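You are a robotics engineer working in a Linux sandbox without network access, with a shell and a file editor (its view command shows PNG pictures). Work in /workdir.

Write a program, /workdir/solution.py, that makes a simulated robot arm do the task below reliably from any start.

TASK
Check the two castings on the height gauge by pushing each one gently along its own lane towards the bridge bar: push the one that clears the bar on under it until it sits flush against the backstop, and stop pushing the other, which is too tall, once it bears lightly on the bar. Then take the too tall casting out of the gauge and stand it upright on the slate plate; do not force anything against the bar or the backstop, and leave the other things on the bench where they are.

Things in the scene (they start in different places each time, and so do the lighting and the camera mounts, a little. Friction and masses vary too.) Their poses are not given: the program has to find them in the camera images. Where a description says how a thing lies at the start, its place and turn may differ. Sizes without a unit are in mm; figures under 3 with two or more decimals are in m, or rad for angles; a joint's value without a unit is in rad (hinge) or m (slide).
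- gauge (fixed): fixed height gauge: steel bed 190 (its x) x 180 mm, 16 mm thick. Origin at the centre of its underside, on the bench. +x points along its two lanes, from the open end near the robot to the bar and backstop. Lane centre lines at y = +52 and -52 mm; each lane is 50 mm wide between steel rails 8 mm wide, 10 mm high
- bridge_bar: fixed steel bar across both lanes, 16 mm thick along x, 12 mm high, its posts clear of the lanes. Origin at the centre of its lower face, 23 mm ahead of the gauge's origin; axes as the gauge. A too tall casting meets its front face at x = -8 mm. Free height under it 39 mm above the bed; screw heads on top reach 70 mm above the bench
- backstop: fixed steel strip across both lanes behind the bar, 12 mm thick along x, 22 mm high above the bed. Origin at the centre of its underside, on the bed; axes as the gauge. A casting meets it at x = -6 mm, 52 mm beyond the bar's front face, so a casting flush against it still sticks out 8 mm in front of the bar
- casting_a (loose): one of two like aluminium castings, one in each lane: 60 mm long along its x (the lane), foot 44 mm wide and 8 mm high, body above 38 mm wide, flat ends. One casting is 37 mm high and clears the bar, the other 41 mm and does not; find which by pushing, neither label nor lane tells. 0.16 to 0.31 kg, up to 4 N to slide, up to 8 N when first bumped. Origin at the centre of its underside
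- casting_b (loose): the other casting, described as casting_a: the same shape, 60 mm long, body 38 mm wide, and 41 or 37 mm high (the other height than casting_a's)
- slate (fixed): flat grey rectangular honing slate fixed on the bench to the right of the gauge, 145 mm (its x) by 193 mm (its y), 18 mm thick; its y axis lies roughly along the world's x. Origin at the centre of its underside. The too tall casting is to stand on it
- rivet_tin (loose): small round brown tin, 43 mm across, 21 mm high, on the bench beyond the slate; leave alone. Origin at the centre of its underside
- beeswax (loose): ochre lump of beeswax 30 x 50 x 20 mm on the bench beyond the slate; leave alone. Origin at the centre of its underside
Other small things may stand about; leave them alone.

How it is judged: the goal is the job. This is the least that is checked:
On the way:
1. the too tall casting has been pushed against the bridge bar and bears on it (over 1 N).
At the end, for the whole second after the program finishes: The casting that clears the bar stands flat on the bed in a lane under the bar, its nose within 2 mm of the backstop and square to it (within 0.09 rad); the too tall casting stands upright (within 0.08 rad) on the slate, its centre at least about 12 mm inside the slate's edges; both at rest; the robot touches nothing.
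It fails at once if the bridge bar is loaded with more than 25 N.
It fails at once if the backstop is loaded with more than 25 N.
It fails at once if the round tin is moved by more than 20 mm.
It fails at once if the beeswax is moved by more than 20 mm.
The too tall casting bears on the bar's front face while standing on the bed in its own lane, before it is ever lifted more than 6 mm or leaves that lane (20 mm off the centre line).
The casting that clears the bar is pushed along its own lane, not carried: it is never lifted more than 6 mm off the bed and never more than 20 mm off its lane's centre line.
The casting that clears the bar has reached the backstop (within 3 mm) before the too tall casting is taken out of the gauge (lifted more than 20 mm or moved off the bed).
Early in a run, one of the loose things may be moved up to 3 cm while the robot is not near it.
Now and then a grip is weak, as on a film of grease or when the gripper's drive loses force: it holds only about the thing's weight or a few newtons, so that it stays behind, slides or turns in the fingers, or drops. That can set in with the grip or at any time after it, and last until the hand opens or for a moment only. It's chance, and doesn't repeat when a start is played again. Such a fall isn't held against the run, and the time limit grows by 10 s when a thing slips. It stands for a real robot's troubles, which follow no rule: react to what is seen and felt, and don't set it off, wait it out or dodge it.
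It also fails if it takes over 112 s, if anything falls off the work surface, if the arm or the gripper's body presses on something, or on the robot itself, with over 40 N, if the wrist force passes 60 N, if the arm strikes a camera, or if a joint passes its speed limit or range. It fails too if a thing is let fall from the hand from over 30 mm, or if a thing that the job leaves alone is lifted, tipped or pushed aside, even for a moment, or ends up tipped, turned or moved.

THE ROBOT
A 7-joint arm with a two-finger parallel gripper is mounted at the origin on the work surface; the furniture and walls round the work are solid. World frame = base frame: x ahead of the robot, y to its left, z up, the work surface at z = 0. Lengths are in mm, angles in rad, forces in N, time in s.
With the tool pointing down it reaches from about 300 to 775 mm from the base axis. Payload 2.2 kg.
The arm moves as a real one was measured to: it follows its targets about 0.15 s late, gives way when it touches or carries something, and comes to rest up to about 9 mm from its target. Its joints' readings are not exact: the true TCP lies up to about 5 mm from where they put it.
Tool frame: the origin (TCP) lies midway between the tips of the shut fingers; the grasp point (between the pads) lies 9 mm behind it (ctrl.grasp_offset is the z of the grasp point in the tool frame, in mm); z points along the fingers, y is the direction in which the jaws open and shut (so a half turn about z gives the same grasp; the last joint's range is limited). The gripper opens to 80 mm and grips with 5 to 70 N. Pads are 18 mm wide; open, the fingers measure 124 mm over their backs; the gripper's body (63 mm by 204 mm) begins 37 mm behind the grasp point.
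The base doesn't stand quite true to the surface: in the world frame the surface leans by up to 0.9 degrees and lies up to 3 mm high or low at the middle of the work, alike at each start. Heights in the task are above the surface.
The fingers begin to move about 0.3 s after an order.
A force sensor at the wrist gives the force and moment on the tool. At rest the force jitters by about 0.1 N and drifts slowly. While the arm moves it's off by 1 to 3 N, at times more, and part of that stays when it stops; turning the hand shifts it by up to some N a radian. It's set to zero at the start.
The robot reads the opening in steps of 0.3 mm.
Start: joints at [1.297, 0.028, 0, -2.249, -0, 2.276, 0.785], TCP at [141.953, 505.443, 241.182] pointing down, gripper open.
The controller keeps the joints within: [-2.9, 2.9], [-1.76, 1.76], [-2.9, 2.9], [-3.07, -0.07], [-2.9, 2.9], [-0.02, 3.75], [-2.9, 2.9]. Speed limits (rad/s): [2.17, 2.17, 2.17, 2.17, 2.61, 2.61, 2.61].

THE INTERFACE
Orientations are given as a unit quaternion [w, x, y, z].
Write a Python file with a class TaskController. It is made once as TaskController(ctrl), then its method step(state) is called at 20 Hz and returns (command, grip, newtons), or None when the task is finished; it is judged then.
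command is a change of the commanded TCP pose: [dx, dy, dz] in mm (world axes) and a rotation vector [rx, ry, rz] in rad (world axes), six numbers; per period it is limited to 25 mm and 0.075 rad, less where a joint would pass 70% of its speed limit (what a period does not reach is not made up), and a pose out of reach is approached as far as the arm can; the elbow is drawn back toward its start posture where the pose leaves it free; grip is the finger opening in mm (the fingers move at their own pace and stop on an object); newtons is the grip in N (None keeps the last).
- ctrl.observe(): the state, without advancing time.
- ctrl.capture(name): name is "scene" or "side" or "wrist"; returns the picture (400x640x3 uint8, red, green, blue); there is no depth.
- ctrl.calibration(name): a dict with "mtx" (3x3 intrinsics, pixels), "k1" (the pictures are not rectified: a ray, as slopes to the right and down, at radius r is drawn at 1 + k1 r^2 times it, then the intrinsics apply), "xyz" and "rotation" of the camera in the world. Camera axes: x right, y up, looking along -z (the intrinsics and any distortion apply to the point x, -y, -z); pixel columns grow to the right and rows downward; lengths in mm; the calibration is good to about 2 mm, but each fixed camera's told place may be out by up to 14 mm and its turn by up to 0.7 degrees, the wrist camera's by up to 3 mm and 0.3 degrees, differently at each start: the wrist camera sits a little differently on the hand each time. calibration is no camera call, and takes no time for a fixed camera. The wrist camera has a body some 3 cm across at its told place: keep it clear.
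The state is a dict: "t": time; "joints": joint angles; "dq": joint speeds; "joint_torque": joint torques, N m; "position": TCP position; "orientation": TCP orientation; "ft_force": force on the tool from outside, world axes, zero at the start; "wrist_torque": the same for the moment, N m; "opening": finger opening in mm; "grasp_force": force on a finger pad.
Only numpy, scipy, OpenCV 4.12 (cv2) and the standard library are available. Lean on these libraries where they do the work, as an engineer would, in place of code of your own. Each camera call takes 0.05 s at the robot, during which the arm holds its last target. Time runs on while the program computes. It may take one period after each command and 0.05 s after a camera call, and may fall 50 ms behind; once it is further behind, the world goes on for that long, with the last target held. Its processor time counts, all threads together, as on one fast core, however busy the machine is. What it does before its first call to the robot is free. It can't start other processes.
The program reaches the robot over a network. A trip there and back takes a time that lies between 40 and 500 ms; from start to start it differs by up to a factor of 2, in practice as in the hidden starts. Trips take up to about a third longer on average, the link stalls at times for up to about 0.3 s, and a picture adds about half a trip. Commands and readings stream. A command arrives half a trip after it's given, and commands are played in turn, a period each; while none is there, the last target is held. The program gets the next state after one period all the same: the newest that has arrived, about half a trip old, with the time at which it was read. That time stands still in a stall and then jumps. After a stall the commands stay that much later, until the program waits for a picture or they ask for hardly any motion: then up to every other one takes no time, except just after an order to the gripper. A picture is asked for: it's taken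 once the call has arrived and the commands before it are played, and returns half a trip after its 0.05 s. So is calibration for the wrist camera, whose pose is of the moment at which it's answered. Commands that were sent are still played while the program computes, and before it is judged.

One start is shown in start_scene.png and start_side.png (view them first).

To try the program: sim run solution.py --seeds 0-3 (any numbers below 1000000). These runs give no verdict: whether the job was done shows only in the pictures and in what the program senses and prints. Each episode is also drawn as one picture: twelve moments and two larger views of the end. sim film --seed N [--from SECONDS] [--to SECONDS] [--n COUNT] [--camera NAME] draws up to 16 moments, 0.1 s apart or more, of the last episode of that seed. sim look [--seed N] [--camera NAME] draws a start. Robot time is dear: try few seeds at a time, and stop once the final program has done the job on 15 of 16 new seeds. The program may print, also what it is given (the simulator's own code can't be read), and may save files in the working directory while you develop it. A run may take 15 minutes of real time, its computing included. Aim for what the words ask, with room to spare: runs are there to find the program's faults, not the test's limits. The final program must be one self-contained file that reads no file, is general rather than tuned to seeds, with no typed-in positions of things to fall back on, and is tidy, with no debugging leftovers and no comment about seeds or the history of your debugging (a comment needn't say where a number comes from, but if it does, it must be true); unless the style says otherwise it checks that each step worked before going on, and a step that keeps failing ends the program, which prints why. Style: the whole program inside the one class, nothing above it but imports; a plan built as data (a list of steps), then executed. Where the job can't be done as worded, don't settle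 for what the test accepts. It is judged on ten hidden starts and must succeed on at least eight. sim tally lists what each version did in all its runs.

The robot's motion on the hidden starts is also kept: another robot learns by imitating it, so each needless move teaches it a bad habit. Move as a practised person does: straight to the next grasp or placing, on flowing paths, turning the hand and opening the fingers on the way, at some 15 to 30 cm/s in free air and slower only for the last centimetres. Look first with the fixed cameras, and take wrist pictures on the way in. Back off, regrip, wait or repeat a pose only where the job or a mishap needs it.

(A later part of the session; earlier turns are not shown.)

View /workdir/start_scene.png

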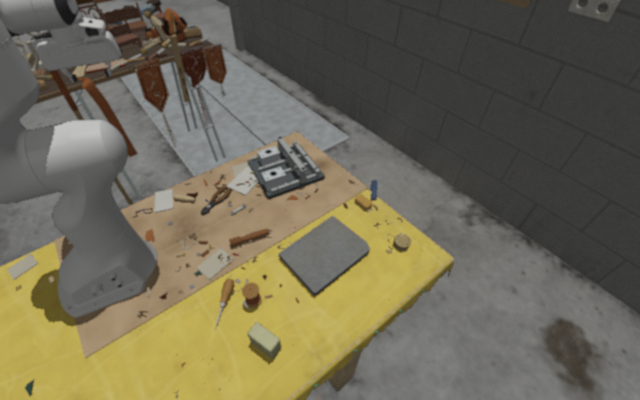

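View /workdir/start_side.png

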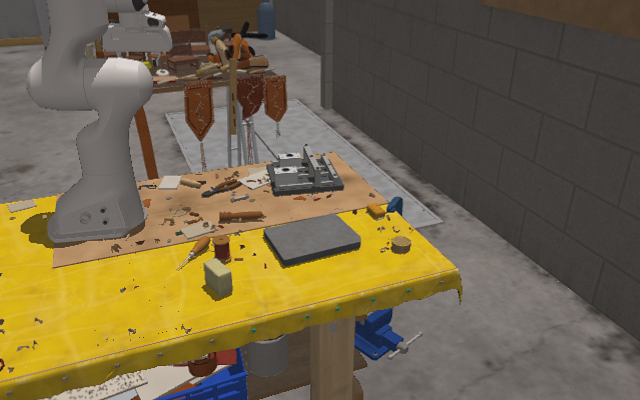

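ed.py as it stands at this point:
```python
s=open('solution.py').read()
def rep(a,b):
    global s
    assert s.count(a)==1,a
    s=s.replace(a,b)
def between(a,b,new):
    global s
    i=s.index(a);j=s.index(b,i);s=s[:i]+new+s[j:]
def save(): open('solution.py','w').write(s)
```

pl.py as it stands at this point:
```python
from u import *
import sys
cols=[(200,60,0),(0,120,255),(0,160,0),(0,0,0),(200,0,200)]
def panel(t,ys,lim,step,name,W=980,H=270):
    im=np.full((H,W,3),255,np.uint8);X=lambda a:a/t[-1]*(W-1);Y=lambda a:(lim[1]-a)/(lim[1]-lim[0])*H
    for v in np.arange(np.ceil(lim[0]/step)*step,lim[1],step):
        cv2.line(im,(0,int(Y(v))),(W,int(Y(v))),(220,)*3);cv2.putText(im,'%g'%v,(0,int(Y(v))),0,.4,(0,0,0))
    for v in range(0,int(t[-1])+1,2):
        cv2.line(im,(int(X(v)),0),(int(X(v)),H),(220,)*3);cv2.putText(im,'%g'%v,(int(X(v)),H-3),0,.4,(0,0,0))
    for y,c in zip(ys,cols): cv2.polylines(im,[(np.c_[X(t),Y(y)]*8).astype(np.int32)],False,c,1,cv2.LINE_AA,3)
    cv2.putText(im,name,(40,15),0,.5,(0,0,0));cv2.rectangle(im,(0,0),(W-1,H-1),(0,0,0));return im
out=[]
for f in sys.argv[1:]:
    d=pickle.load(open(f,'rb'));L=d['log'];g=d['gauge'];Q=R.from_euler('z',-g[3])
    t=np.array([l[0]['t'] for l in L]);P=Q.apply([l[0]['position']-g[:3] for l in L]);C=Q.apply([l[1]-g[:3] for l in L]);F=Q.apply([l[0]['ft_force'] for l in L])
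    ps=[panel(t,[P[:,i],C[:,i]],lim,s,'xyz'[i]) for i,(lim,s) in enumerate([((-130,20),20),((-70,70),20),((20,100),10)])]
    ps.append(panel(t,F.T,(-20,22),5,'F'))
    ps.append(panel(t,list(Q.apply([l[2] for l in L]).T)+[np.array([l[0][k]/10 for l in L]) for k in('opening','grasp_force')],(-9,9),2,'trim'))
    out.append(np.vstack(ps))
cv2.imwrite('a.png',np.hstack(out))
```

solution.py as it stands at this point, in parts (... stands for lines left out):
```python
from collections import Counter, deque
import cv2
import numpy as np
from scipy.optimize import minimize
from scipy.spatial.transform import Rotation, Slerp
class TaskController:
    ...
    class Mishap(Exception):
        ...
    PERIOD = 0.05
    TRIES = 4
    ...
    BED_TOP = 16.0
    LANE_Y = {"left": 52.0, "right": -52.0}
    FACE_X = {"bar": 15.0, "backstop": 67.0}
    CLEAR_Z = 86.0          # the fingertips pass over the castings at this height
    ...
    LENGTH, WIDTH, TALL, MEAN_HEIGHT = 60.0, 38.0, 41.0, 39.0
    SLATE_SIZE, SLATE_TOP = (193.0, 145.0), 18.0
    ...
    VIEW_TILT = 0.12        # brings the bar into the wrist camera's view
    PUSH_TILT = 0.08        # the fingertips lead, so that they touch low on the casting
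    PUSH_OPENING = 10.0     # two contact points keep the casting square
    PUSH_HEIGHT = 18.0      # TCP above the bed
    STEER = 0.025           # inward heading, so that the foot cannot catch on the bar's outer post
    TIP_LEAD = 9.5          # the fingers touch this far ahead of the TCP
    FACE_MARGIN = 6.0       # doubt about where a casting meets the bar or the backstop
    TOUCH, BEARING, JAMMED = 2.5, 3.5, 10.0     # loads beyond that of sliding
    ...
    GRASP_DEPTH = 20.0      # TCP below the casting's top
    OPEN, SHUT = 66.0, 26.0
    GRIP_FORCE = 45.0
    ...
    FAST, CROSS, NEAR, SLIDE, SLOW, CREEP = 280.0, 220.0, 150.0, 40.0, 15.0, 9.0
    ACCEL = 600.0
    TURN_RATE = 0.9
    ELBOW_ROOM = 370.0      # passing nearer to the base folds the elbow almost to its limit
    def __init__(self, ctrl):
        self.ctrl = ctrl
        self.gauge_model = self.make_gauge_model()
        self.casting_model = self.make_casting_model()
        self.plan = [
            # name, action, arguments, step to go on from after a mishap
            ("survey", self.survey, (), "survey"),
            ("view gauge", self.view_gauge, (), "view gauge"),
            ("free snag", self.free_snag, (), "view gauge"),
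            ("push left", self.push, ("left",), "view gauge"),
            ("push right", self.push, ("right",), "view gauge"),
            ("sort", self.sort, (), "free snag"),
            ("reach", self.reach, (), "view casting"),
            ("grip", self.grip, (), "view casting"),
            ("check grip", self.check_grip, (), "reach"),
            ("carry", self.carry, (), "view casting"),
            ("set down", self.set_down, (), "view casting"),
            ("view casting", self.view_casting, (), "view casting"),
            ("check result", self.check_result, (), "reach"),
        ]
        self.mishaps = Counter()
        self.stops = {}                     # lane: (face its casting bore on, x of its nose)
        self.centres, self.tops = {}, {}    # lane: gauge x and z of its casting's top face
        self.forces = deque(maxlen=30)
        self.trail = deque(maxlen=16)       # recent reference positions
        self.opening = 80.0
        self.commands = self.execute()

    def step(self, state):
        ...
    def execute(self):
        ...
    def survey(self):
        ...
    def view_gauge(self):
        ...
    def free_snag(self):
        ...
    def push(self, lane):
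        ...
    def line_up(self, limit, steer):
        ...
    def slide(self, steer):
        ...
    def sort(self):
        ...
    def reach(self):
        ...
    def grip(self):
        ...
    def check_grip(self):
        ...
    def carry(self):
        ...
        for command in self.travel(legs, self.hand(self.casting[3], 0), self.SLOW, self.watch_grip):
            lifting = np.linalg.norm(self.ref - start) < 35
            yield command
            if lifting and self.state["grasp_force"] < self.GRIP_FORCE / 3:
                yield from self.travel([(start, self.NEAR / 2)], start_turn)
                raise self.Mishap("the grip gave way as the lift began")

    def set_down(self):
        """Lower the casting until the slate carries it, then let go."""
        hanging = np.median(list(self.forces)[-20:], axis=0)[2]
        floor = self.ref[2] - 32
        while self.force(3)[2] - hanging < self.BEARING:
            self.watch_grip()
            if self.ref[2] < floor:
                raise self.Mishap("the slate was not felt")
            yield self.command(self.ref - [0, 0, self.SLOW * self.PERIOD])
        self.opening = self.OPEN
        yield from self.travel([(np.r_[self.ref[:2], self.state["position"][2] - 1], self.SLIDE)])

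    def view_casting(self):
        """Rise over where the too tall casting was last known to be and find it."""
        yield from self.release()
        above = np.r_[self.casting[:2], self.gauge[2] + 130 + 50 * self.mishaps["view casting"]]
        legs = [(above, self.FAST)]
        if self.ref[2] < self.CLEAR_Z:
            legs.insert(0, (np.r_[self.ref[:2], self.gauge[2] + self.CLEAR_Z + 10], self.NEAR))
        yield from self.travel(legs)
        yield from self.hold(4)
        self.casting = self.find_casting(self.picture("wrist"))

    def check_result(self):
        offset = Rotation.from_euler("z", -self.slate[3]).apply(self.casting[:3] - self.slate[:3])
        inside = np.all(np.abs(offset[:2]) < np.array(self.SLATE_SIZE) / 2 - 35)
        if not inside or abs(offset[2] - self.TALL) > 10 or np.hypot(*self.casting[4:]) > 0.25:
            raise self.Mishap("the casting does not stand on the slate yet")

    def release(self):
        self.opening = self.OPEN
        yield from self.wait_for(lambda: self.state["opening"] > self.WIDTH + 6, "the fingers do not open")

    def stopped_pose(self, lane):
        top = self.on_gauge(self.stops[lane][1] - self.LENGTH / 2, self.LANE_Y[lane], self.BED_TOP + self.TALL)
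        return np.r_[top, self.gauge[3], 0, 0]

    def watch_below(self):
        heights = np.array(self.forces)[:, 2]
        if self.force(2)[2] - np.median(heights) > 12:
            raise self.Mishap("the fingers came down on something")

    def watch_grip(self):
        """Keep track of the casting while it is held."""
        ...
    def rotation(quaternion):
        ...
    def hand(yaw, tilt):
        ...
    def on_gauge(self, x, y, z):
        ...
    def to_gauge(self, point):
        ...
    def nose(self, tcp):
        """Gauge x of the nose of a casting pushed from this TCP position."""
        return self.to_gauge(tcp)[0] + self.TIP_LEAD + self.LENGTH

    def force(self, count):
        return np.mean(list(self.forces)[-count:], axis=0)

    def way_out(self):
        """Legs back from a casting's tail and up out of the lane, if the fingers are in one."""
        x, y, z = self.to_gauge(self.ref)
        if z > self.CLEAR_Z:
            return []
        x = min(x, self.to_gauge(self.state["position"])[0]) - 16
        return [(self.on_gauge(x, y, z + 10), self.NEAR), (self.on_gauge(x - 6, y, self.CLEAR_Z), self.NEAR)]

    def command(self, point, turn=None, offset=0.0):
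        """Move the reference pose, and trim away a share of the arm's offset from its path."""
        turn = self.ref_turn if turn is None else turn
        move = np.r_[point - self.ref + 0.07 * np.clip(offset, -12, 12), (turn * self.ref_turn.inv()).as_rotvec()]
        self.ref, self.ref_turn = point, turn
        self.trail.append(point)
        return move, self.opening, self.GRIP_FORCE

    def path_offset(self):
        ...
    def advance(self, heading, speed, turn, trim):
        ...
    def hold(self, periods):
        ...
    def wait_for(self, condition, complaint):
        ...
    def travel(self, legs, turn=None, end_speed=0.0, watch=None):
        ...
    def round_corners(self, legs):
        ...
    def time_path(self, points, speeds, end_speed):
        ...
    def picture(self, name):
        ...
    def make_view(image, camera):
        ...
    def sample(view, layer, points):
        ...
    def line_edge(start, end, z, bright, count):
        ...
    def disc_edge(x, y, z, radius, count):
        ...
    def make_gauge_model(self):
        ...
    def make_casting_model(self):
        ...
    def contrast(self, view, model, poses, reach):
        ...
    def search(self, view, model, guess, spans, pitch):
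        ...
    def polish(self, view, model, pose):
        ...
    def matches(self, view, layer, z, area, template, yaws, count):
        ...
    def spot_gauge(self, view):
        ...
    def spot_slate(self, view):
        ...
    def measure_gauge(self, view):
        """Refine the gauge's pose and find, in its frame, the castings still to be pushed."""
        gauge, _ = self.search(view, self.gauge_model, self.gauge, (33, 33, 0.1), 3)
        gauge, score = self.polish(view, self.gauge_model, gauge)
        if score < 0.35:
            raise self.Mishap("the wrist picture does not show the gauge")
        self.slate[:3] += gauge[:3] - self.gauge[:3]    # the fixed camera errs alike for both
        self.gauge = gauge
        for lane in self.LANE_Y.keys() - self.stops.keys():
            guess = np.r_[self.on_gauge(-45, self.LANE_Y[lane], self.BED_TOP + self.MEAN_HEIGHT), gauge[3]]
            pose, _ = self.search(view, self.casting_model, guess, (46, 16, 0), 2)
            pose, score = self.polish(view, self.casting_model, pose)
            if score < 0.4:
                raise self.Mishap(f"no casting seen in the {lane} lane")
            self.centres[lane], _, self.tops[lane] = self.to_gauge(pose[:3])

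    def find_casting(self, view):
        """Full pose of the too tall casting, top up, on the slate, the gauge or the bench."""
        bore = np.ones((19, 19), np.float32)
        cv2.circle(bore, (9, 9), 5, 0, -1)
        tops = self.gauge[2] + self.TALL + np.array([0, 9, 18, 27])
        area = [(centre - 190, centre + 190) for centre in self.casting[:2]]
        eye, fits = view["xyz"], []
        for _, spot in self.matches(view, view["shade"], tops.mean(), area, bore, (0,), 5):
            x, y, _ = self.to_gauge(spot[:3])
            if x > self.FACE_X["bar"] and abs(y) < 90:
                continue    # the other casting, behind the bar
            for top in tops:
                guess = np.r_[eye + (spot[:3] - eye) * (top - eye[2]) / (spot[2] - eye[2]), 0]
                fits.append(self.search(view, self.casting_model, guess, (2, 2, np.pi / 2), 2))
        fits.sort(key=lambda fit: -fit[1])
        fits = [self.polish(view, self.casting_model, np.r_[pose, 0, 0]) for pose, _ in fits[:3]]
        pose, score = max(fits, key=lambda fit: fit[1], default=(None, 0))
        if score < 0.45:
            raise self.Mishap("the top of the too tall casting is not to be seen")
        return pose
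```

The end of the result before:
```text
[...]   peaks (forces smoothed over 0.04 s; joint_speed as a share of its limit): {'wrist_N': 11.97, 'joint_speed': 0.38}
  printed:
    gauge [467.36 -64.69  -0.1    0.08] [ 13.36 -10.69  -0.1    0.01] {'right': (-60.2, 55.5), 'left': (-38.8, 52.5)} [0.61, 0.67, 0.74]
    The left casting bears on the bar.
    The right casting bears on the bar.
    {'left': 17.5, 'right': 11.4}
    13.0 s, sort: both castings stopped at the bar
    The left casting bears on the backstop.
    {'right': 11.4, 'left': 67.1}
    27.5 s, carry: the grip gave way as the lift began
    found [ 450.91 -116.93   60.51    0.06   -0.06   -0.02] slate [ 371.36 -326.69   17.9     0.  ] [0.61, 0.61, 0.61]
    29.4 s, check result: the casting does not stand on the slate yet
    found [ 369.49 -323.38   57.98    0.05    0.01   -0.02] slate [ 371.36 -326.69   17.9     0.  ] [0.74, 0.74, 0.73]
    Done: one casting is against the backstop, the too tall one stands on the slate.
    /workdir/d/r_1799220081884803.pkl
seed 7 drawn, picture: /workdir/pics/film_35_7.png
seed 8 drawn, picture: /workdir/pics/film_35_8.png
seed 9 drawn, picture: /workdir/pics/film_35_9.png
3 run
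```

```bash
cd /workdir; python3 - <<'E'
from ed import *
rep("if score < 0.45:","if score < 0.35:")
between("    def way_out(","    def command(",'''    def way_out(self):
        """Legs back from a casting's tail and up out of the lane, if the fingers are in one."""
        x, y, z = self.to_gauge(self.ref)
        actual = self.to_gauge(self.state["position"])
        if z > self.CLEAR_Z:
            return []
        if actual[2] > z + 10:      # held up by something underneath: do not drag it
            return [(self.on_gauge(x, y, self.CLEAR_Z), self.NEAR)]
        x = min(x, actual[0]) - 16
        return [(self.on_gauge(x, y, z + 10), self.NEAR), (self.on_gauge(x - 6, y, self.CLEAR_Z), self.NEAR)]

''')
save()
E
cat > inj.py <<'E'

_C=TaskController
class TaskController(_C):
    def push(s,lane):
        if lane=='right' and not s.mishaps['push right']: s.centres[lane]+=30
        yield from super().push(lane)
E
cat solution.py tail.py inj.py > dev2.py; mv d/r_* d/old; sim run dev2.py --seeds 9-10; python3 pl.py d/r_*; cat solution.py
```

View /workdir/a.png

```text
seed 9: ran (28.05 s, 0.29 s of it while the program computed)
  peaks (forces smoothed over 0.04 s; joint_speed as a share of its limit): {'wrist_N': 29.45, 'joint_speed': 0.4}
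  printed:
    gauge [467.37 -64.73  -0.06   0.08] [ 13.37 -10.73  -0.06   0.01] {'left': (-38.8, 52.9), 'right': (-60.1, 56.1)} [0.6, 0.74, 0.67]
    The left casting bears on the backstop.
    12.6 s, push right: the fingers came down on something
    gauge [465.43 -64.3    0.23   0.07] [-1.94  0.43  0.29 -0.  ] {'left': (-38.8, 52.9), 'right': (-50.1, 52.7)} [0.6, 0.74, 0.67, 0.57, 0.7]
    The right casting bears on the bar.
    {'left': 67.1, 'right': 14.5}
    found [ 362.35 -323.71   59.33    0.07    0.     -0.01] slate [ 369.43 -326.3    18.23    0.  ] [0.74, 0.73, 0.74]
    Done: one casting is against the backstop, the too tall one stands on the slate.
    /workdir/d/r_1799220138597327.pkl
seed 10: ran (28.7 s, 0.26 s of it while the program computed)
  peaks (forces smoothed over 0.04 s; joint_speed as a share of its limit): {'wrist_N': 33.65, 'joint_speed': 0.35}
  printed:
    gauge [494.06 -25.61  -1.76  -0.11] [-4.94 -8.61 -1.76  0.02] {'left': (-45.1, 57.0), 'right': (-48.1, 51.7)} [0.54, 0.73, 0.78]
    The left casting bears on the bar.
    10.1 s, push right: the fingers came down on something
    gauge [493.48 -26.3   -2.3   -0.11] [-0.58 -0.69 -0.54 -0.  ] {'left': (-45.1, 57.0), 'right': (-29.1, 52.4)} [0.54, 0.73, 0.78, 0.54, 0.79]
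    The right casting bears on the backstop.
    {'left': 16.4, 'right': 66.7}
    found [ 383.77 -279.88   59.64   -0.11   -0.03   -0.  ] slate [ 386.48 -286.3    15.7    -0.1 ] [0.65, 0.65, 0.65]
    Done: one casting is against the backstop, the too tall one stands on the slate.
    /workdir/d/r_1799220137016737.pkl
seed 9 drawn, picture: /workdir/pics/film_37_9.png
seed 10 drawn, picture: /workdir/pics/film_37_10.png
2 run
from collections import Counter, deque

import cv2
import numpy as np
from scipy.optimize import minimize
from scipy.spatial.transform import Rotation, Slerp


class TaskController:
    """Checks two castings on the height gauge and stands the too tall one on the slate.

    Lengths are in mm, angles in rad, forces in N. A pose is [x, y, z, yaw(, pitch, roll)];
    a casting's pose is that of its top face. The plan is a list of steps, and a step that
    moves the arm is a generator of one command per period.
    """

    class Mishap(Exception):
        """A step's check did not hold."""

    PERIOD = 0.05
    TRIES = 4

    # The gauge, in its own frame.
    BED_TOP = 16.0
    LANE_Y = {"left": 52.0, "right": -52.0}
    FACE_X = {"bar": 15.0, "backstop": 67.0}
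    CLEAR_Z = 86.0          # the fingertips pass over the castings at this height
    # The castings and the slate.
    LENGTH, WIDTH, TALL, MEAN_HEIGHT = 60.0, 38.0, 41.0, 39.0
    SLATE_SIZE, SLATE_TOP = (193.0, 145.0), 18.0

    # Pushing.
    VIEW_TILT = 0.12        # brings the bar into the wrist camera's view
    PUSH_TILT = 0.08        # the fingertips lead, so that they touch low on the casting
    PUSH_OPENING = 10.0     # two contact points keep the casting square
    PUSH_HEIGHT = 18.0      # TCP above the bed
    STEER = 0.025           # inward heading, so that the foot cannot catch on the bar's outer post
    TIP_LEAD = 9.5          # the fingers touch this far ahead of the TCP
    FACE_MARGIN = 6.0       # doubt about where a casting meets the bar or the backstop
    TOUCH, BEARING, JAMMED = 2.5, 3.5, 10.0     # loads beyond that of sliding
    # Gripping.
    GRASP_DEPTH = 20.0      # TCP below the casting's top
    OPEN, SHUT = 66.0, 26.0
    GRIP_FORCE = 45.0

    # Motion, in mm/s, mm/s^2 and rad/s.
    FAST, CROSS, NEAR, SLIDE, SLOW, CREEP = 280.0, 220.0, 150.0, 40.0, 15.0, 9.0
    ACCEL = 600.0
    TURN_RATE = 0.9
    ELBOW_ROOM = 370.0      # passing nearer to the base folds the elbow almost to its limit

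    def __init__(self, ctrl):
        self.ctrl = ctrl
        self.gauge_model = self.make_gauge_model()
        self.casting_model = self.make_casting_model()
        self.plan = [
            # name, action, arguments, step to go on from after a mishap
            ("survey", self.survey, (), "survey"),
            ("view gauge", self.view_gauge, (), "view gauge"),
            ("free snag", self.free_snag, (), "view gauge"),
            ("push left", self.push, ("left",), "view gauge"),
            ("push right", self.push, ("right",), "view gauge"),
            ("sort", self.sort, (), "free snag"),
            ("reach", self.reach, (), "view casting"),
            ("grip", self.grip, (), "view casting"),
            ("check grip", self.check_grip, (), "reach"),
            ("carry", self.carry, (), "view casting"),
            ("set down", self.set_down, (), "view casting"),
            ("view casting", self.view_casting, (), "view casting"),
            ("check result", self.check_result, (), "reach"),
        ]
        self.mishaps = Counter()
        self.stops = {}                     # lane: (face its casting bore on, x of its nose)
        self.centres, self.tops = {}, {}    # lane: gauge x and z of its casting's top face
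        self.forces = deque(maxlen=30)
        self.trail = deque(maxlen=16)       # recent reference positions
        self.opening = 80.0
        self.commands = self.execute()

    def step(self, state):
        self.state = state
        self.forces.append(state["ft_force"])
        return next(self.commands, None)

    def execute(self):
        """Run the plan; a step that keeps failing ends it."""
        self.ref = np.array(self.state["position"], float)
        self.ref_turn = self.rotation(self.state["orientation"])
        names = [name for name, *_ in self.plan]
        index = 0
        while index < len(self.plan):
            name, action, arguments, resume = self.plan[index]
            try:
                yield from action(*arguments) or ()
                index += 1
            except self.Mishap as mishap:
                self.mishaps[name] += 1
                print(f"{self.state['t']:.1f} s, {name}: {mishap}")
                if self.mishaps[name] >= self.TRIES:
                    print(f"Giving up: '{name}' failed {self.TRIES} times.")
                    return
                index = names.index(resume)
        print("Done: one casting is against the backstop, the too tall one stands on the slate.")

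    # ------------------------------------------------------------------ steps

    def survey(self):
        """Find the gauge and the slate roughly, from the fixed camera."""
        mount = self.ctrl.calibration("wrist")
        to_tool = self.rotation(self.state["orientation"]).inv()
        self.mount = dict(mount, xyz=to_tool.apply(mount["xyz"] - self.state["position"]),
                          rotation=to_tool * self.rotation(mount["rotation"]))
        view = self.picture("scene")
        self.gauge = self.spot_gauge(view)
        self.slate = self.spot_slate(view)

    def view_gauge(self):
        """Measure the gauge and the castings from the wrist, on the way in."""
        self.opening = self.PUSH_OPENING
        viewpoint = self.on_gauge(-70, 48, 195 + 20 * self.mishaps["view gauge"])
        legs = self.way_out() + [(viewpoint, self.FAST)]
        middle = (self.ref + viewpoint) / 2
        if len(legs) == 1 and np.hypot(*middle[:2]) < self.ELBOW_ROOM:
            middle[:2] *= self.ELBOW_ROOM / np.hypot(*middle[:2])
            legs.insert(0, (middle, self.FAST))
        yield from self.travel(legs, self.hand(self.gauge[3], self.VIEW_TILT))
        yield from self.hold(5)
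        self.measure_gauge(self.picture("wrist"))

    def free_snag(self):
        """If both castings stopped at the bar, one has snagged: draw it back along its lane to try again."""
        stuck = sorted((lane for lane, (face, _) in self.stops.items() if face == "bar"), key=self.tops.get)
        if len(stuck) < 2:
            return
        lane = stuck[self.mishaps["sort"] % 3 == 0]     # the one that looks lower gets the first tries
        self.casting = self.stopped_pose(lane)
        x = self.stops.pop(lane)[1] - self.LENGTH / 2
        yield from self.reach()
        yield from self.grip()
        y, z = self.LANE_Y[lane], self.to_gauge(self.ref)[2]
        yield from self.travel([(self.on_gauge(x - 18, y - 2 * np.sign(y), z), self.SLIDE)])
        yield from self.release()
        yield from self.travel([(self.on_gauge(x - 22, y, self.CLEAR_Z + 5), self.NEAR)])
        self.centres[lane] = x - 20

    def push(self, lane):
        """Come down behind a lane's casting and push it until it bears on something."""
        if lane in self.stops:
            return
        self.opening = self.PUSH_OPENING
        y, z = self.LANE_Y[lane], self.BED_TOP + self.PUSH_HEIGHT
        steer = -self.STEER * np.sign(y)
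        touch = self.centres[lane] - self.LENGTH / 2 - self.TIP_LEAD
        # Low down and close to the base the wrist is nearly singular: come down upright, and slower there.
        bottom = self.on_gauge(touch - 17, y, z)
        pace = np.interp(np.hypot(*bottom[:2]), (340, 430), (0.55, 1))
        legs = self.way_out() + [(self.on_gauge(touch - 17, y, self.CLEAR_Z), self.CROSS * max(pace, 0.75)),
                                 (bottom, self.NEAR * pace), (self.on_gauge(touch - 12, y, z), self.SLIDE)]
        yield from self.travel(legs, self.hand(self.gauge[3] + steer, 0), self.SLOW, self.watch_below)
        yield from self.line_up(touch - 3, steer)
        face = yield from self.slide(steer)
        self.stops[lane] = face, self.nose(self.state["position"])
        print(f"The {lane} casting bears on the {face}.")

    def line_up(self, limit, steer):
        """Close in, no further than gauge x = limit, until the fingertips are tilted and run true."""
        landed = self.state["t"] + 0.6
        for period in range(1, 100):
            tilt = self.PUSH_TILT * min(period / 10, 1)
            _, aside, below = self.to_gauge(self.ref) - self.to_gauge(self.state["position"])
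            speed = self.SLOW if self.to_gauge(self.ref)[0] < limit else 0.0
            yield self.advance(0.0, speed, self.hand(self.gauge[3] + steer, tilt),
                               below > -6 or self.state["t"] > landed)
            self.watch_below()
            if tilt == self.PUSH_TILT and abs(aside) < 2 and abs(below) < 4:
                return
        raise self.Mishap("the fingers do not line up with the lane")

    def slide(self, steer):
        """Push along the lane, creeping where a face may be met; return the face met."""
        along = self.on_gauge(1, 0, 0) - self.on_gauge(0, 0, 0)
        speed, free, heard = self.SLOW, deque(list(self.forces)[-8:], maxlen=20), deque(maxlen=3)
        bar, backstop = self.FACE_X["bar"], self.FACE_X["backstop"]
        while self.nose(self.ref) < backstop + 25:
            nose, aim = self.nose(self.state["position"]), self.nose(self.ref)
            sliding = np.median(free, axis=0)
            load = (sliding - self.force(2)) @ along
            face = next((name for name, x in self.FACE_X.items() if abs(nose - x) < 1.5 * self.FACE_MARGIN), None)
            if face is None:
                free.append(self.force(1))
                if load > self.JAMMED:
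                    raise self.Mishap("the casting sticks in its lane")
            elif load > self.TOUCH:
                yield from self.hold(7)
                stayed = abs(self.nose(self.state["position"]) - nose) < 2
                if stayed and (sliding - self.force(3)) @ along > self.BEARING:
                    return face
            close = (aim > bar - self.FACE_MARGIN and nose < bar + self.FACE_MARGIN
                     or aim > backstop - self.FACE_MARGIN)
            wanted = self.CREEP if close or load > self.BEARING else self.SLIDE
            heard.append(self.state["t"])
            if close and len(heard) == heard.maxlen and heard[0] == heard[-1]:
                wanted = 0.0    # the link has stalled: do not push on without feeling
            speed += np.clip(wanted - speed, -15, 8)
            heading = steer * np.clip((bar + 30 - aim) / 15, 0, 1)
            yield self.advance(heading, speed, self.hand(self.gauge[3] + heading, self.PUSH_TILT), load < 1.5)
        raise self.Mishap("nothing was felt at the end of the lane")

    def sort(self):
        """Exactly one casting must have stopped at the bar, and the other at the backstop."""
        lanes = {face: lane for lane, (face, _) in self.stops.items()}
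        if len(lanes) < 2:
            raise self.Mishap(f"both castings stopped at the {next(iter(lanes))}")
        self.casting = self.stopped_pose(lanes["bar"])

    def reach(self):
        """Bring the open fingers round the casting."""
        self.opening = self.OPEN
        turn = self.hand(self.casting[3], -self.casting[4])
        target = self.casting[:3] + turn.apply([0, 0, self.GRASP_DEPTH])
        ahead, aside, _ = self.to_gauge(target) - self.to_gauge(self.ref)
        if self.ref[2] < self.casting[2] and abs(aside) < self.WIDTH:
            # Already level with it: open clear of its tail and slide the fingers past its sides.
            if ahead > self.LENGTH / 3:
                yield from self.travel(self.way_out()[:1])
            yield from self.release()
            legs = [((self.ref + 3 * target) / 4, self.NEAR), (target, self.SLIDE)]
        else:
            above = target - turn.apply([0, 0, self.GRASP_DEPTH + 32])
            legs = self.way_out() + [(above, self.CROSS), ((above + 3 * target) / 4, self.NEAR), (target, self.SLIDE)]
        yield from self.travel(legs, turn, watch=self.watch_below)

    def grip(self):
        self.opening = self.SHUT
        yield from self.wait_for(lambda: self.state["opening"] < self.WIDTH + 3, "the fingers do not close on it")
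        yield from self.hold(4)
        self.watch_grip()

    def check_grip(self):
        if self.state["grasp_force"] < self.GRIP_FORCE / 3:
            raise self.Mishap("the grip is too weak to lift with")

    def carry(self):
        """Lift the casting away from the bar and take it to just above the slate's middle."""
        x, y, z = self.to_gauge(self.ref)
        rest = self.slate[:3] + [0, 0, self.TALL - self.GRASP_DEPTH]
        on_bed = y > -115
        legs = [(self.on_gauge(x - 20 * on_bed, y, z + 48), self.NEAR)]
        if on_bed:
            # Leave the gauge's side well in front of the bar's post.
            goal = self.to_gauge(rest)
            side = np.interp(-115, (goal[1], y), (goal[0], x - 20))
            legs.append((self.on_gauge(min(side, -35), -115, z + 44), self.FAST))
        legs += [(rest + [0, 0, 40], self.FAST), (rest + [0, 0, 18], self.NEAR / 2), (rest + [0, 0, 9], self.SLIDE)]
        start, start_turn = self.ref, self.ref_turn
        for command in self.travel(legs, self.hand(self.casting[3], 0), self.SLOW, self.watch_grip):
            lifting = np.linalg.norm(self.ref - start) < 35
            yield command
< truncated lines 286-368 >
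...10:      # held up by something underneath: do not drag it
            return [(self.on_gauge(x, y, self.CLEAR_Z), self.NEAR)]
        x = min(x, actual[0]) - 16
        return [(self.on_gauge(x, y, z + 10), self.NEAR), (self.on_gauge(x - 6, y, self.CLEAR_Z), self.NEAR)]

    def command(self, point, turn=None, offset=0.0):
        """Move the reference pose, and trim away a share of the arm's offset from its path."""
        turn = self.ref_turn if turn is None else turn
        move = np.r_[point - self.ref + 0.07 * np.clip(offset, -12, 12), (turn * self.ref_turn.inv()).as_rotvec()]
        self.ref, self.ref_turn = point, turn
        self.trail.append(point)
        return move, self.opening, self.GRIP_FORCE

    def path_offset(self):
        """From the TCP to the nearest point of the recent path; zero while that was run at speed."""
        trail = np.array(self.trail)
        if len(trail) < self.trail.maxlen or np.linalg.norm(np.diff(trail, axis=0), axis=1).sum() > 70:
            return 0.0
        offsets = np.linspace(trail[:-1], trail[1:], 6).reshape(-1, 3) - self.state["position"]
        return offsets[np.argmin(np.linalg.norm(offsets, axis=1))]

    def advance(self, heading, speed, turn, trim):
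        """One period's level move at a heading to the lanes, with trim across that direction."""
        yaw = self.gauge[3] + heading
        along = np.array([np.cos(yaw), np.sin(yaw), 0])
        offset = self.ref - self.state["position"]
        return self.command(self.ref + along * speed * self.PERIOD, turn, trim * (offset - along * (offset @ along)))

    def hold(self, periods):
        for _ in range(periods):
            yield self.command(self.ref)

    def wait_for(self, condition, complaint):
        deadline = self.state["t"] + 2.5
        while not condition():
            if self.state["t"] > deadline:
                raise self.Mishap(complaint)
            yield self.command(self.ref)

    def travel(self, legs, turn=None, end_speed=0.0, watch=None):
        """Follow (point, speed) legs, turning the hand on the way; watch may raise a mishap."""
        points, speeds = self.round_corners(legs)
        times = self.time_path(points, speeds, end_speed)
        turn = self.ref_turn if turn is None else turn
        turning = Slerp([0, 1], Rotation.concatenate([self.ref_turn, turn]))
        duration = max(times[-1], 1.5 * (turn * self.ref_turn.inv()).magnitude() / self.TURN_RATE)
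        count = int(np.ceil(duration / self.PERIOD))
        for share in np.arange(1, count + 1) / count:
            point = np.array([np.interp(share * times[-1], times, axis) for axis in points.T])
            u = min(share / 0.85, 1.0)
            yield self.command(point, turning(u * u * (3 - 2 * u)), self.path_offset() * (share * duration > 0.5))
            if watch:
                watch()

    def round_corners(self, legs):
        """Closely spaced points along the legs, with Bezier corners, and their speed limits."""
        corners = [self.ref] + [point for point, _ in legs]
        points, speeds = [self.ref], [0.0]
        for a, b, c, (_, speed), (_, next_speed) in zip(corners, corners[1:], corners[2:], legs, legs[1:]):
            enter, leave = (b + (end - b) * min(0.45, 25 / (np.linalg.norm(end - b) + 1e-6)) for end in (a, c))
            u = np.linspace(0, 1, 16)[1:, None]
            points += [*np.linspace(points[-1], enter, 31)[1:],
                       *((1 - u) ** 2 * enter + 2 * u * (1 - u) * b + u ** 2 * leave)]
            speeds += [*[speed] * 30, *np.linspace(speed, next_speed, len(u))]
        points += [*np.linspace(points[-1], corners[-1], 31)[1:]]
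        return np.array(points), np.array(speeds + [legs[-1][1]] * 30)

    def time_path(self, points, speeds, end_speed):
        """Arrival times at the points under the speed limits and the acceleration limit."""
        gaps = np.linalg.norm(np.diff(points, axis=0), axis=1) + 1e-9
        heading = np.diff(points, axis=0) / gaps[:, None]
        bend = np.linalg.norm(np.diff(heading, axis=0), axis=1) / np.maximum(gaps[1:], gaps[:-1])
        speeds[1:-1] = np.minimum(speeds[1:-1], np.sqrt(1.5 * self.ACCEL / (bend + 1e-9)))
        speeds[-1] = end_speed
        gain = 2 * self.ACCEL * np.r_[0, np.cumsum(gaps)]
        squares = np.minimum.accumulate(speeds ** 2 - gain) + gain
        squares = np.minimum.accumulate((squares + gain)[::-1])[::-1] - gain
        speeds = np.sqrt(np.maximum(squares, 1e-6))
        return np.r_[0, np.cumsum(2 * gaps / (speeds[1:] + speeds[:-1]))]

    # ----------------------------------------------------------------- vision

    def picture(self, name):
        """Take a picture; return it with the camera's pose and its log brightness."""
        image = self.ctrl.capture(name)
        if name == "wrist":
            self.state = self.ctrl.observe()
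            turn = self.rotation(self.state["orientation"])
            camera = dict(self.mount, xyz=self.state["position"] + turn.apply(self.mount["xyz"]),
                          rotation=turn * self.mount["rotation"])
        else:
            camera = dict(self.ctrl.calibration(name))
            camera["rotation"] = self.rotation(camera["rotation"])
        return self.make_view(image, camera)

    @staticmethod
    def make_view(image, camera):
        grey = cv2.cvtColor(image, cv2.COLOR_RGB2GRAY).astype(np.float32)
        return dict(camera, image=image, shade=cv2.GaussianBlur(np.log(grey + 10), (0, 0), 0.8),
                    axes=camera["rotation"].as_matrix() * [1, -1, -1])

    @staticmethod
    def sample(view, layer, points):
        """Values of an image layer where a (rows, columns, 3) array of world points is drawn."""
        local = (points - view["xyz"].astype(np.float32)) @ view["axes"].astype(np.float32)
        u, v = local[..., 0] / local[..., 2], local[..., 1] / local[..., 2]
        scale = 1 + view["k1"] * np.minimum(u * u + v * v, 2)
        (fx, _, cx), (_, fy, cy) = view["mtx"][:2].tolist()
        return cv2.remap(layer, (fx * scale * u + cx).astype(np.float32),
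                         (fy * scale * v + cy).astype(np.float32), cv2.INTER_LINEAR,
                         borderMode=cv2.BORDER_REPLICATE)

    @staticmethod
    def line_edge(start, end, z, bright, count):
        """Rows [point, direction of the brighter side] along a level edge."""
        return np.array([[[*point, z], [*bright, 0]] for point in np.linspace(start, end, count)])

    @staticmethod
    def disc_edge(x, y, z, radius, count):
        """The same for the rim of a dark disc."""
        angles = np.linspace(0, 2 * np.pi, count, endpoint=False)
        return np.array([[[x + radius * c, y + radius * s, z], [c, s, 0]]
                         for c, s in zip(np.cos(angles), np.sin(angles))])

    def make_gauge_model(self):
        """Edges of the dark bed, the bright rails and bar, and the bar's screw heads."""
        edges = [self.line_edge((-95, -85), (-95, 85), 16, (-1, 0), 14)]
        for side in (-1, 1):
            edges.append(self.line_edge((-90, 90 * side), (5, 90 * side), 16, (0, side), 6))
            edges.append(self.line_edge((23 + 8 * side, -76), (23 + 8 * side, 76), 67, (-side, 0), 18))
            for rail in (-81, -23, 23, 81):
                y = rail + 4 * side
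                edges.append(self.line_edge((-78, y), (5, y), 26, (0, -side), 6))
        edges += [self.disc_edge(23, y, 70, 5, 8) for y in (-85, 0, 85)]
        return np.concatenate(edges).astype(np.float32)

    def make_casting_model(self):
        """Edges of a casting's bright top, with its dark bore and four small holes."""
        x, y = self.LENGTH / 2, self.WIDTH / 2
        edges = [self.disc_edge(0, 0, 0, 11, 24)]
        for side in (-1, 1):
            edges.append(self.line_edge((3 - x, y * side), (x - 3, y * side), 0, (0, -side), 10))
            edges.append(self.line_edge((x * side, 3 - y), (x * side, y - 3), 0, (-side, 0), 7))
            edges += [self.disc_edge(22.3 * end, 12 * side, 0, 2.2, 4) for end in (-1, 1)]
        return np.concatenate(edges).astype(np.float32)

    def contrast(self, view, model, poses, reach):
        """How well each pose [x, y, z, yaw(, pitch, roll)] puts the model on edges, up to 1."""
        poses = np.atleast_2d(poses)
        turns = Rotation.from_euler("ZYX"[:poses.shape[1] - 3], poses[:, 3:]).as_matrix()
        probes = np.concatenate([model[:, 0] + reach * model[:, 1], model[:, 0] - reach * model[:, 1]])
        points = probes @ turns.transpose(0, 2, 1).astype(np.float32) + poses[:, None, :3].astype(np.float32)
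        bright, dark = np.split(self.sample(view, view["shade"], points), 2, axis=1)
        return np.tanh((bright - dark) / 0.5).mean(axis=1)

    def search(self, view, model, guess, spans, pitch):
        """Best (pose, score) on a grid of x, y and yaw within the spans of the guess."""
        pitches = (pitch, pitch, pitch / np.abs(model[:, 0]).max())
        grids = [np.linspace(-span, span, 2 * int(span / gap) + 1) for span, gap in zip(spans, pitches)]
        shifts = np.stack(np.meshgrid(*grids), axis=-1).reshape(-1, 3)
        poses = np.tile(guess, (len(shifts), 1))
        poses[:, [0, 1, 3]] += shifts
        scores = self.contrast(view, model, poses, pitch)
        return poses[np.argmax(scores)], scores.max()

    def polish(self, view, model, pose):
        """Best (pose, score) near the given pose, with all of its numbers free."""
        units = np.r_[1, 1, 2, np.full(len(pose) - 3, 1 / np.abs(model[:, 0]).max())]
        for reach in (2.5, 1.1):
            simplex = pose / units + reach * np.eye(len(pose) + 1, len(pose))
            result = minimize(lambda p: -self.contrast(view, model, p * units, reach)[0], pose / units,
                              method="Nelder-Mead", options=dict(initial_simplex=simplex, xatol=0.1, fatol=1e-3))
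            pose = result.x * units
        return pose, -result.fun

    def matches(self, view, layer, z, area, template, yaws, count):
        """Best places (score, pose) of a template in a top view of the area at height z, 2 mm a pixel."""
        xs, ys = np.meshgrid(np.arange(*area[0], 2.0), np.arange(*area[1], 2.0))
        top = self.sample(view, layer, np.dstack([xs, ys, np.full_like(xs, z)]).astype(np.float32))
        rows, columns = template.shape
        scores = []
        for yaw in yaws:
            spin = cv2.getRotationMatrix2D((columns // 2, rows // 2), -np.degrees(yaw), 1)
            turned = cv2.warpAffine(template, spin, (columns, rows), borderMode=cv2.BORDER_REPLICATE)
            scores.append(cv2.matchTemplate(top, turned, cv2.TM_CCOEFF_NORMED))
        best, which = np.max(scores, axis=0), np.argmax(scores, axis=0)
        found = []
        for _ in range(count):
            _, score, _, (i, j) = cv2.minMaxLoc(best)
            centre = (j + rows // 2, i + columns // 2)
            found.append((score, np.array([xs[centre], ys[centre], z, yaws[which[j, i]]])))
            cv2.circle(best, (i, j), 15, -1, -1)
        return found

    def spot_gauge(self, view):
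        """The gauge's pose, found from the two castings that stand side by side on it."""
        template = np.full((33, 37), 0.4, np.float32)
        template[7:26, 4:33] = 1
        cv2.circle(template, (18, 16), 5, 0.15, -1)
        whiteness = view["image"].min(axis=2).astype(np.float32)
        found = self.matches(view, whiteness, self.BED_TOP + self.MEAN_HEIGHT, ((250, 800), (-450, 450)),
                             cv2.GaussianBlur(template, (0, 0), 1.2), (-0.1, 0.1), 5)
        pairs = [(a + b, (p + q) / 2) for a, p in found for b, q in found
                 if 80 < p[1] - q[1] < 130 and abs(p[0] - q[0]) < 75]
        if not pairs:
            raise self.Mishap("no pair of castings in the picture")
        x, y = max(pairs, key=lambda pair: pair[0])[1][:2]
        pose, score = self.search(view, self.gauge_model, np.array([x + 45, y, 0, 0]), (28, 12, 0.3), 3)
        if score < 0.08:
            raise self.Mishap("no gauge round the castings")
        return pose

    def spot_slate(self, view):
        """The slate's pose: a grey rectangle on the coloured bench, right of the gauge."""
        saturation = cv2.cvtColor(view["image"], cv2.COLOR_RGB2HSV)[..., 1]
        grey = np.clip((90 - saturation.astype(np.float32)) / 40, 0, 1)
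        columns, rows = (int(size / 2) | 1 for size in self.SLATE_SIZE)
        template = np.pad(np.ones((rows, columns), np.float32), 12)
        area = ((150, 850), (self.gauge[1] - 600, self.gauge[1] - 50))
        (score, pose), = self.matches(view, grey, self.SLATE_TOP, area, template, np.linspace(-0.3, 0.3, 7), 1)
        if score < 0.6:
            raise self.Mishap("no slate in the picture")
        return pose

    def measure_gauge(self, view):
        """Refine the gauge's pose and find, in its frame, the castings still to be pushed."""
        gauge, _ = self.search(view, self.gauge_model, self.gauge, (33, 33, 0.1), 3)
        gauge, score = self.polish(view, self.gauge_model, gauge)
        if score < 0.35:
            raise self.Mishap("the wrist picture does not show the gauge")
        self.slate[:3] += gauge[:3] - self.gauge[:3]    # the fixed camera errs alike for both
        self.gauge = gauge
        for lane in self.LANE_Y.keys() - self.stops.keys():
            guess = np.r_[self.on_gauge(-45, self.LANE_Y[lane], self.BED_TOP + self.MEAN_HEIGHT), gauge[3]]
            pose, _ = self.search(view, self.casting_model, guess, (46, 16, 0), 2)
            pose, score = self.polish(view, self.casting_model, pose)
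            if score < 0.4:
                raise self.Mishap(f"no casting seen in the {lane} lane")
            self.centres[lane], _, self.tops[lane] = self.to_gauge(pose[:3])

    def find_casting(self, view):
        """Full pose of the too tall casting, top up, on the slate, the gauge or the bench."""
        bore = np.ones((19, 19), np.float32)
        cv2.circle(bore, (9, 9), 5, 0, -1)
        tops = self.gauge[2] + self.TALL + np.array([0, 9, 18, 27])
        area = [(centre - 190, centre + 190) for centre in self.casting[:2]]
        eye, fits = view["xyz"], []
        for _, spot in self.matches(view, view["shade"], tops.mean(), area, bore, (0,), 5):
            x, y, _ = self.to_gauge(spot[:3])
            if x > self.FACE_X["bar"] and abs(y) < 90:
                continue    # the other casting, behind the bar
            for top in tops:
                guess = np.r_[eye + (spot[:3] - eye) * (top - eye[2]) / (spot[2] - eye[2]), 0]
                fits.append(self.search(view, self.casting_model, guess, (2, 2, np.pi / 2), 2))
        fits.sort(key=lambda fit: -fit[1])
        fits = [self.polish(view, self.casting_model, np.r_[pose, 0, 0]) for pose, _ in fits[:3]]
        pose, score = max(fits, key=lambda fit: fit[1], default=(None, 0))
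        if score < 0.35:
            raise self.Mishap("the top of the too tall casting is not to be seen")
        return pose
```

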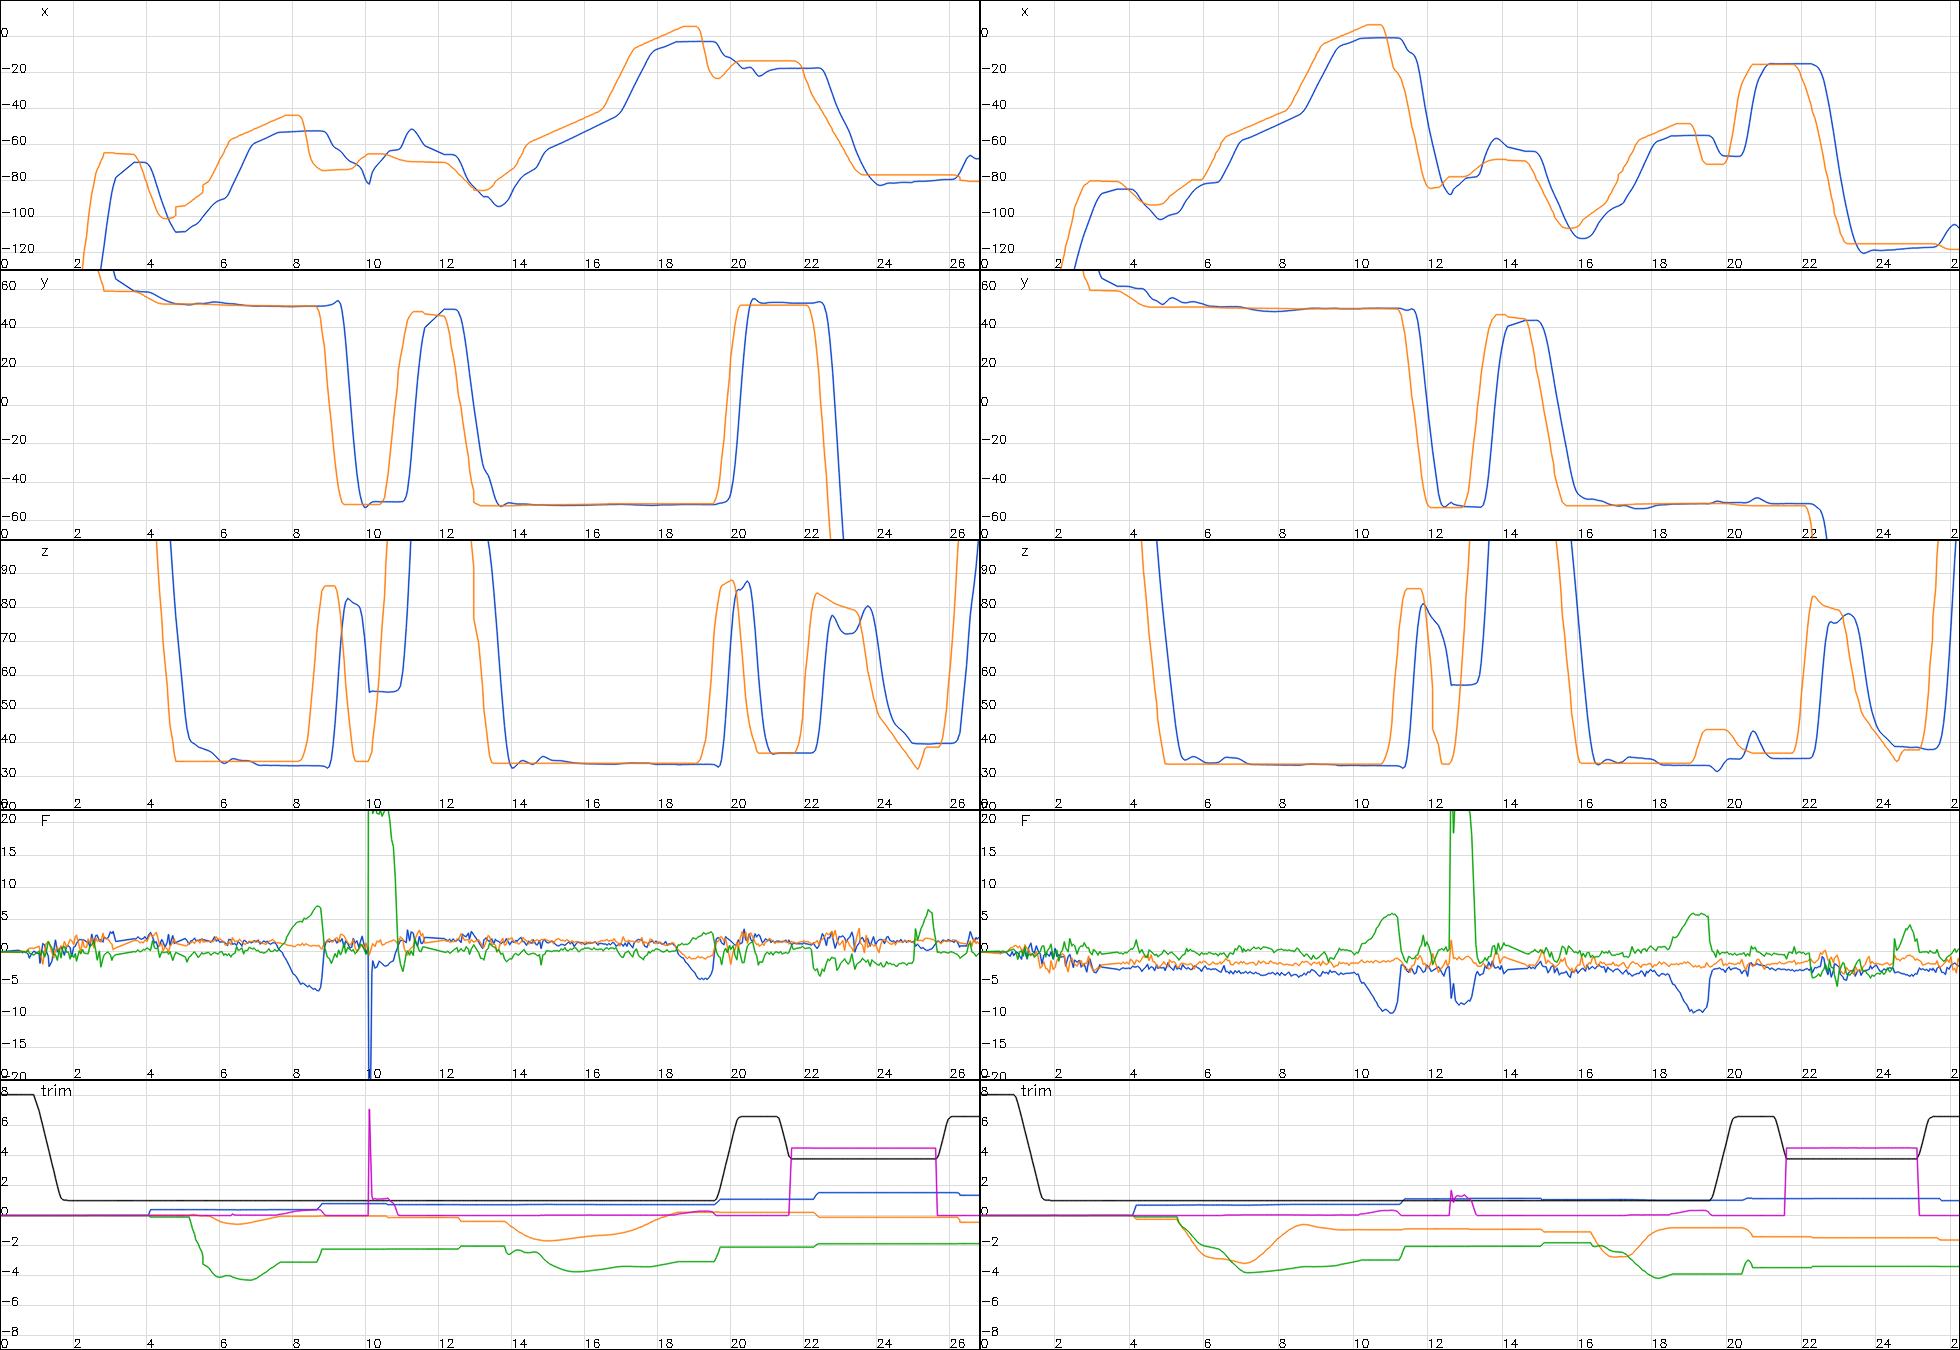

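```bash
cd /workdir; python3 - <<'E'
from ed import *
between("    def set_down(","    def view_casting(",'''    def set_down(self):
        """Lower the casting until the slate is felt to carry it, then ease off and let go."""
        hanging = np.median(list(self.forces)[-20:], axis=0)[2]
        floor, felt = self.ref[2] - 32, 0
        while felt < 4:
            self.watch_grip()
            if self.ref[2] < floor:
                raise self.Mishap("the slate was not felt")
            felt = felt + 1 if self.force(2)[2] - hanging > self.BEARING else 0
            yield self.command(self.ref - [0, 0, 0 if felt else self.SLOW * self.PERIOD])
        self.opening = self.OPEN
        yield from self.travel([(np.r_[self.ref[:2], self.state["position"][2] - 1], self.SLIDE)])

''')
rep('''        lane = stuck[self.mishaps["sort"] % 3 == 0]     # the one that looks lower gets the first tries
''','''        lower, higher = stuck
        lane = lower if self.mishaps["sort"] < self.TRIES - 1 else higher
''')
rep('''        stuck = sorted((lane''','''        stuck = sorted((lane''')
rep("    def grip(self):\n",'    def grip(self):\n        """Close the fingers and make sure that the casting is between them."""\n')
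rep("    def watch_below(self):\n        heights = np.array(self.forces)[:, 2]\n        if self.force(2)[2] - np.median(heights) > 12:","    def watch_below(self):\n        if self.force(2)[2] - np.median(self.forces, axis=0)[2] > 12:")
rep("    def check_result(self):\n",'    def check_result(self):\n        """The casting must be seen upright, at the slate\'s height and well inside its edges."""\n')
save()
E
sed -n 283,345p solution.py; sim run solution.py --seeds 100-107
```

```text
        if self.ref[2] < self.CLEAR_Z:
            legs.insert(0, (np.r_[self.ref[:2], self.gauge[2] + self.CLEAR_Z + 10], self.NEAR))
        yield from self.travel(legs)
        yield from self.hold(4)
        self.casting = self.find_casting(self.picture("wrist"))

    def check_result(self):
        """The casting must be seen upright, at the slate's height and well inside its edges."""
        offset = Rotation.from_euler("z", -self.slate[3]).apply(self.casting[:3] - self.slate[:3])
        inside = np.all(np.abs(offset[:2]) < np.array(self.SLATE_SIZE) / 2 - 35)
        if not inside or abs(offset[2] - self.TALL) > 10 or np.hypot(*self.casting[4:]) > 0.25:
            raise self.Mishap("the casting does not stand on the slate yet")

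    def release(self):
        self.opening = self.OPEN
        yield from self.wait_for(lambda: self.state["opening"] > self.WIDTH + 6, "the fingers do not open")

    def stopped_pose(self, lane):
        top = self.on_gauge(self.stops[lane][1] - self.LENGTH / 2, self.LANE_Y[lane], self.BED_TOP + self.TALL)
        return np.r_[top, self.gauge[3], 0, 0]

    def watch_below(self):
        if self.force(2)[2] - np.median(self.forces, axis=0)[2] > 12:
            raise self.Mishap("the fingers came down on something")

    def watch_grip(self):
        """Keep track of the casting while it is held."""
        if self.state["opening"] < self.WIDTH - 3:
            raise self.Mishap("the casting is not between the fingers")
        self.casting[:2] = self.state["position"][:2]

    # ----------------------------------------------------------------- motion

    @staticmethod
    def rotation(quaternion):
        return Rotation.from_quat(quaternion, scalar_first=True)

    @staticmethod
    def hand(yaw, tilt):
        """Hand pointing down, jaws across the heading yaw, fingertips tilted forward."""
        return Rotation.from_euler("ZYX", [yaw, -tilt, np.pi])

    def on_gauge(self, x, y, z):
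        return self.gauge[:3] + Rotation.from_euler("z", self.gauge[3]).apply([x, y, z])

    def to_gauge(self, point):
        return Rotation.from_euler("z", -self.gauge[3]).apply(point - self.gauge[:3])

    def nose(self, tcp):
        """Gauge x of the nose of a casting pushed from this TCP position."""
        return self.to_gauge(tcp)[0] + self.TIP_LEAD + self.LENGTH

    def force(self, count):
        return np.mean(list(self.forces)[-count:], axis=0)

    def way_out(self):
        """Legs back from a casting's tail and up out of the lane, if the fingers are in one."""
        x, y, z = self.to_gauge(self.ref)
        actual = self.to_gauge(self.state["position"])
        if z > self.CLEAR_Z:
            return []
        if actual[2] > z + 10:      # held up by something underneath: do not drag it
            return [(self.on_gauge(x, y, self.CLEAR_Z), self.NEAR)]
seed 100: ran (24.37 s, 0.2 s of it while the program computed)
  peaks (forces smoothed over 0.04 s; joint_speed as a share of its limit): {'wrist_N': 6.46, 'joint_speed': 0.25}
  printed:
    The left casting bears on the backstop.
    The right casting bears on the bar.
    Done: one casting is against the backstop, the too tall one stands on the slate.
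seed 101: ran (26.22 s, 0.25 s of it while the program computed)
  peaks (forces smoothed over 0.04 s; joint_speed as a share of its limit): {'wrist_N': 12.64, 'joint_speed': 0.28}
  printed:
    The left casting bears on the bar.
    The right casting bears on the backstop.
    Done: one casting is against the backstop, the too tall one stands on the slate.
seed 102: ran (30.67 s, 0.36 s of it while the program computed)
  peaks (forces smoothed over 0.04 s; joint_speed as a share of its limit): {'wrist_N': 7.94, 'joint_speed': 0.29}
  printed:
    The left casting bears on the bar.
    The right casting bears on the backstop.
    18.7 s, carry: the casting is not between the fingers
    21.2 s, check result: the casting does not stand on the slate yet
    Done: one casting is against the backstop, the too tall one stands on the slate.
seed 103: ran (25.77 s, 0.27 s of it while the program computed)
  peaks (forces smoothed over 0.04 s; joint_speed as a share of its limit): {'wrist_N': 6.97, 'joint_speed': 0.3}
  printed:
    The left casting bears on the backstop.
    The right casting bears on the bar.
    Done: one casting is against the backstop, the too tall one stands on the slate.
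seed 104: ran (28.49 s, 0.28 s of it while the program computed)
  peaks (forces smoothed over 0.04 s; joint_speed as a share of its limit): {'wrist_N': 9.47, 'joint_speed': 0.29}
  printed:
    The left casting bears on the backstop.
    The right casting bears on the bar.
    18.1 s, carry: the grip gave way as the lift began
    20.0 s, check result: the casting does not stand on the slate yet
    Done: one casting is against the backstop, the too tall one stands on the slate.
seed 105: ran (25.29 s, 0.23 s of it while the program computed)
  peaks (forces smoothed over 0.04 s; joint_speed as a share of its limit): {'wrist_N': 9.55, 'joint_speed': 0.28}
  printed:
    The left casting bears on the bar.
    The right casting bears on the backstop.
    Done: one casting is against the backstop, the too tall one stands on the slate.
seed 106: ran (25.03 s, 0.25 s of it while the program computed)
  peaks (forces smoothed over 0.04 s; joint_speed as a share of its limit): {'wrist_N': 7.9, 'joint_speed': 0.28}
  printed:
    The left casting bears on the backstop.
    The right casting bears on the bar.
    Done: one casting is against the backstop, the too tall one stands on the slate.
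seed 107: ran (25.67 s, 0.25 s of it while the program computed)
  peaks (forces smoothed over 0.04 s; joint_speed as a share of its limit): {'wrist_N': 12.35, 'joint_speed': 0.27}
  printed:
    The left casting bears on the bar.
    The right casting bears on the backstop.
    Done: one casting is against the backstop, the too tall one stands on the slate.
seed 100 drawn, picture: /workdir/pics/film_45_100.png
seed 101 drawn, picture: /workdir/pics/film_45_101.png
seed 102 drawn, picture: /workdir/pics/film_45_102.png
seed 103 drawn, picture: /workdir/pics/film_45_103.png
seed 104 drawn, picture: /workdir/pics/film_45_104.png
seed 105 drawn, picture: /workdir/pics/film_45_105.png
seed 106 drawn, picture: /workdir/pics/film_45_106.png
seed 107 drawn, picture: /workdir/pics/film_45_107.png
8 run
```

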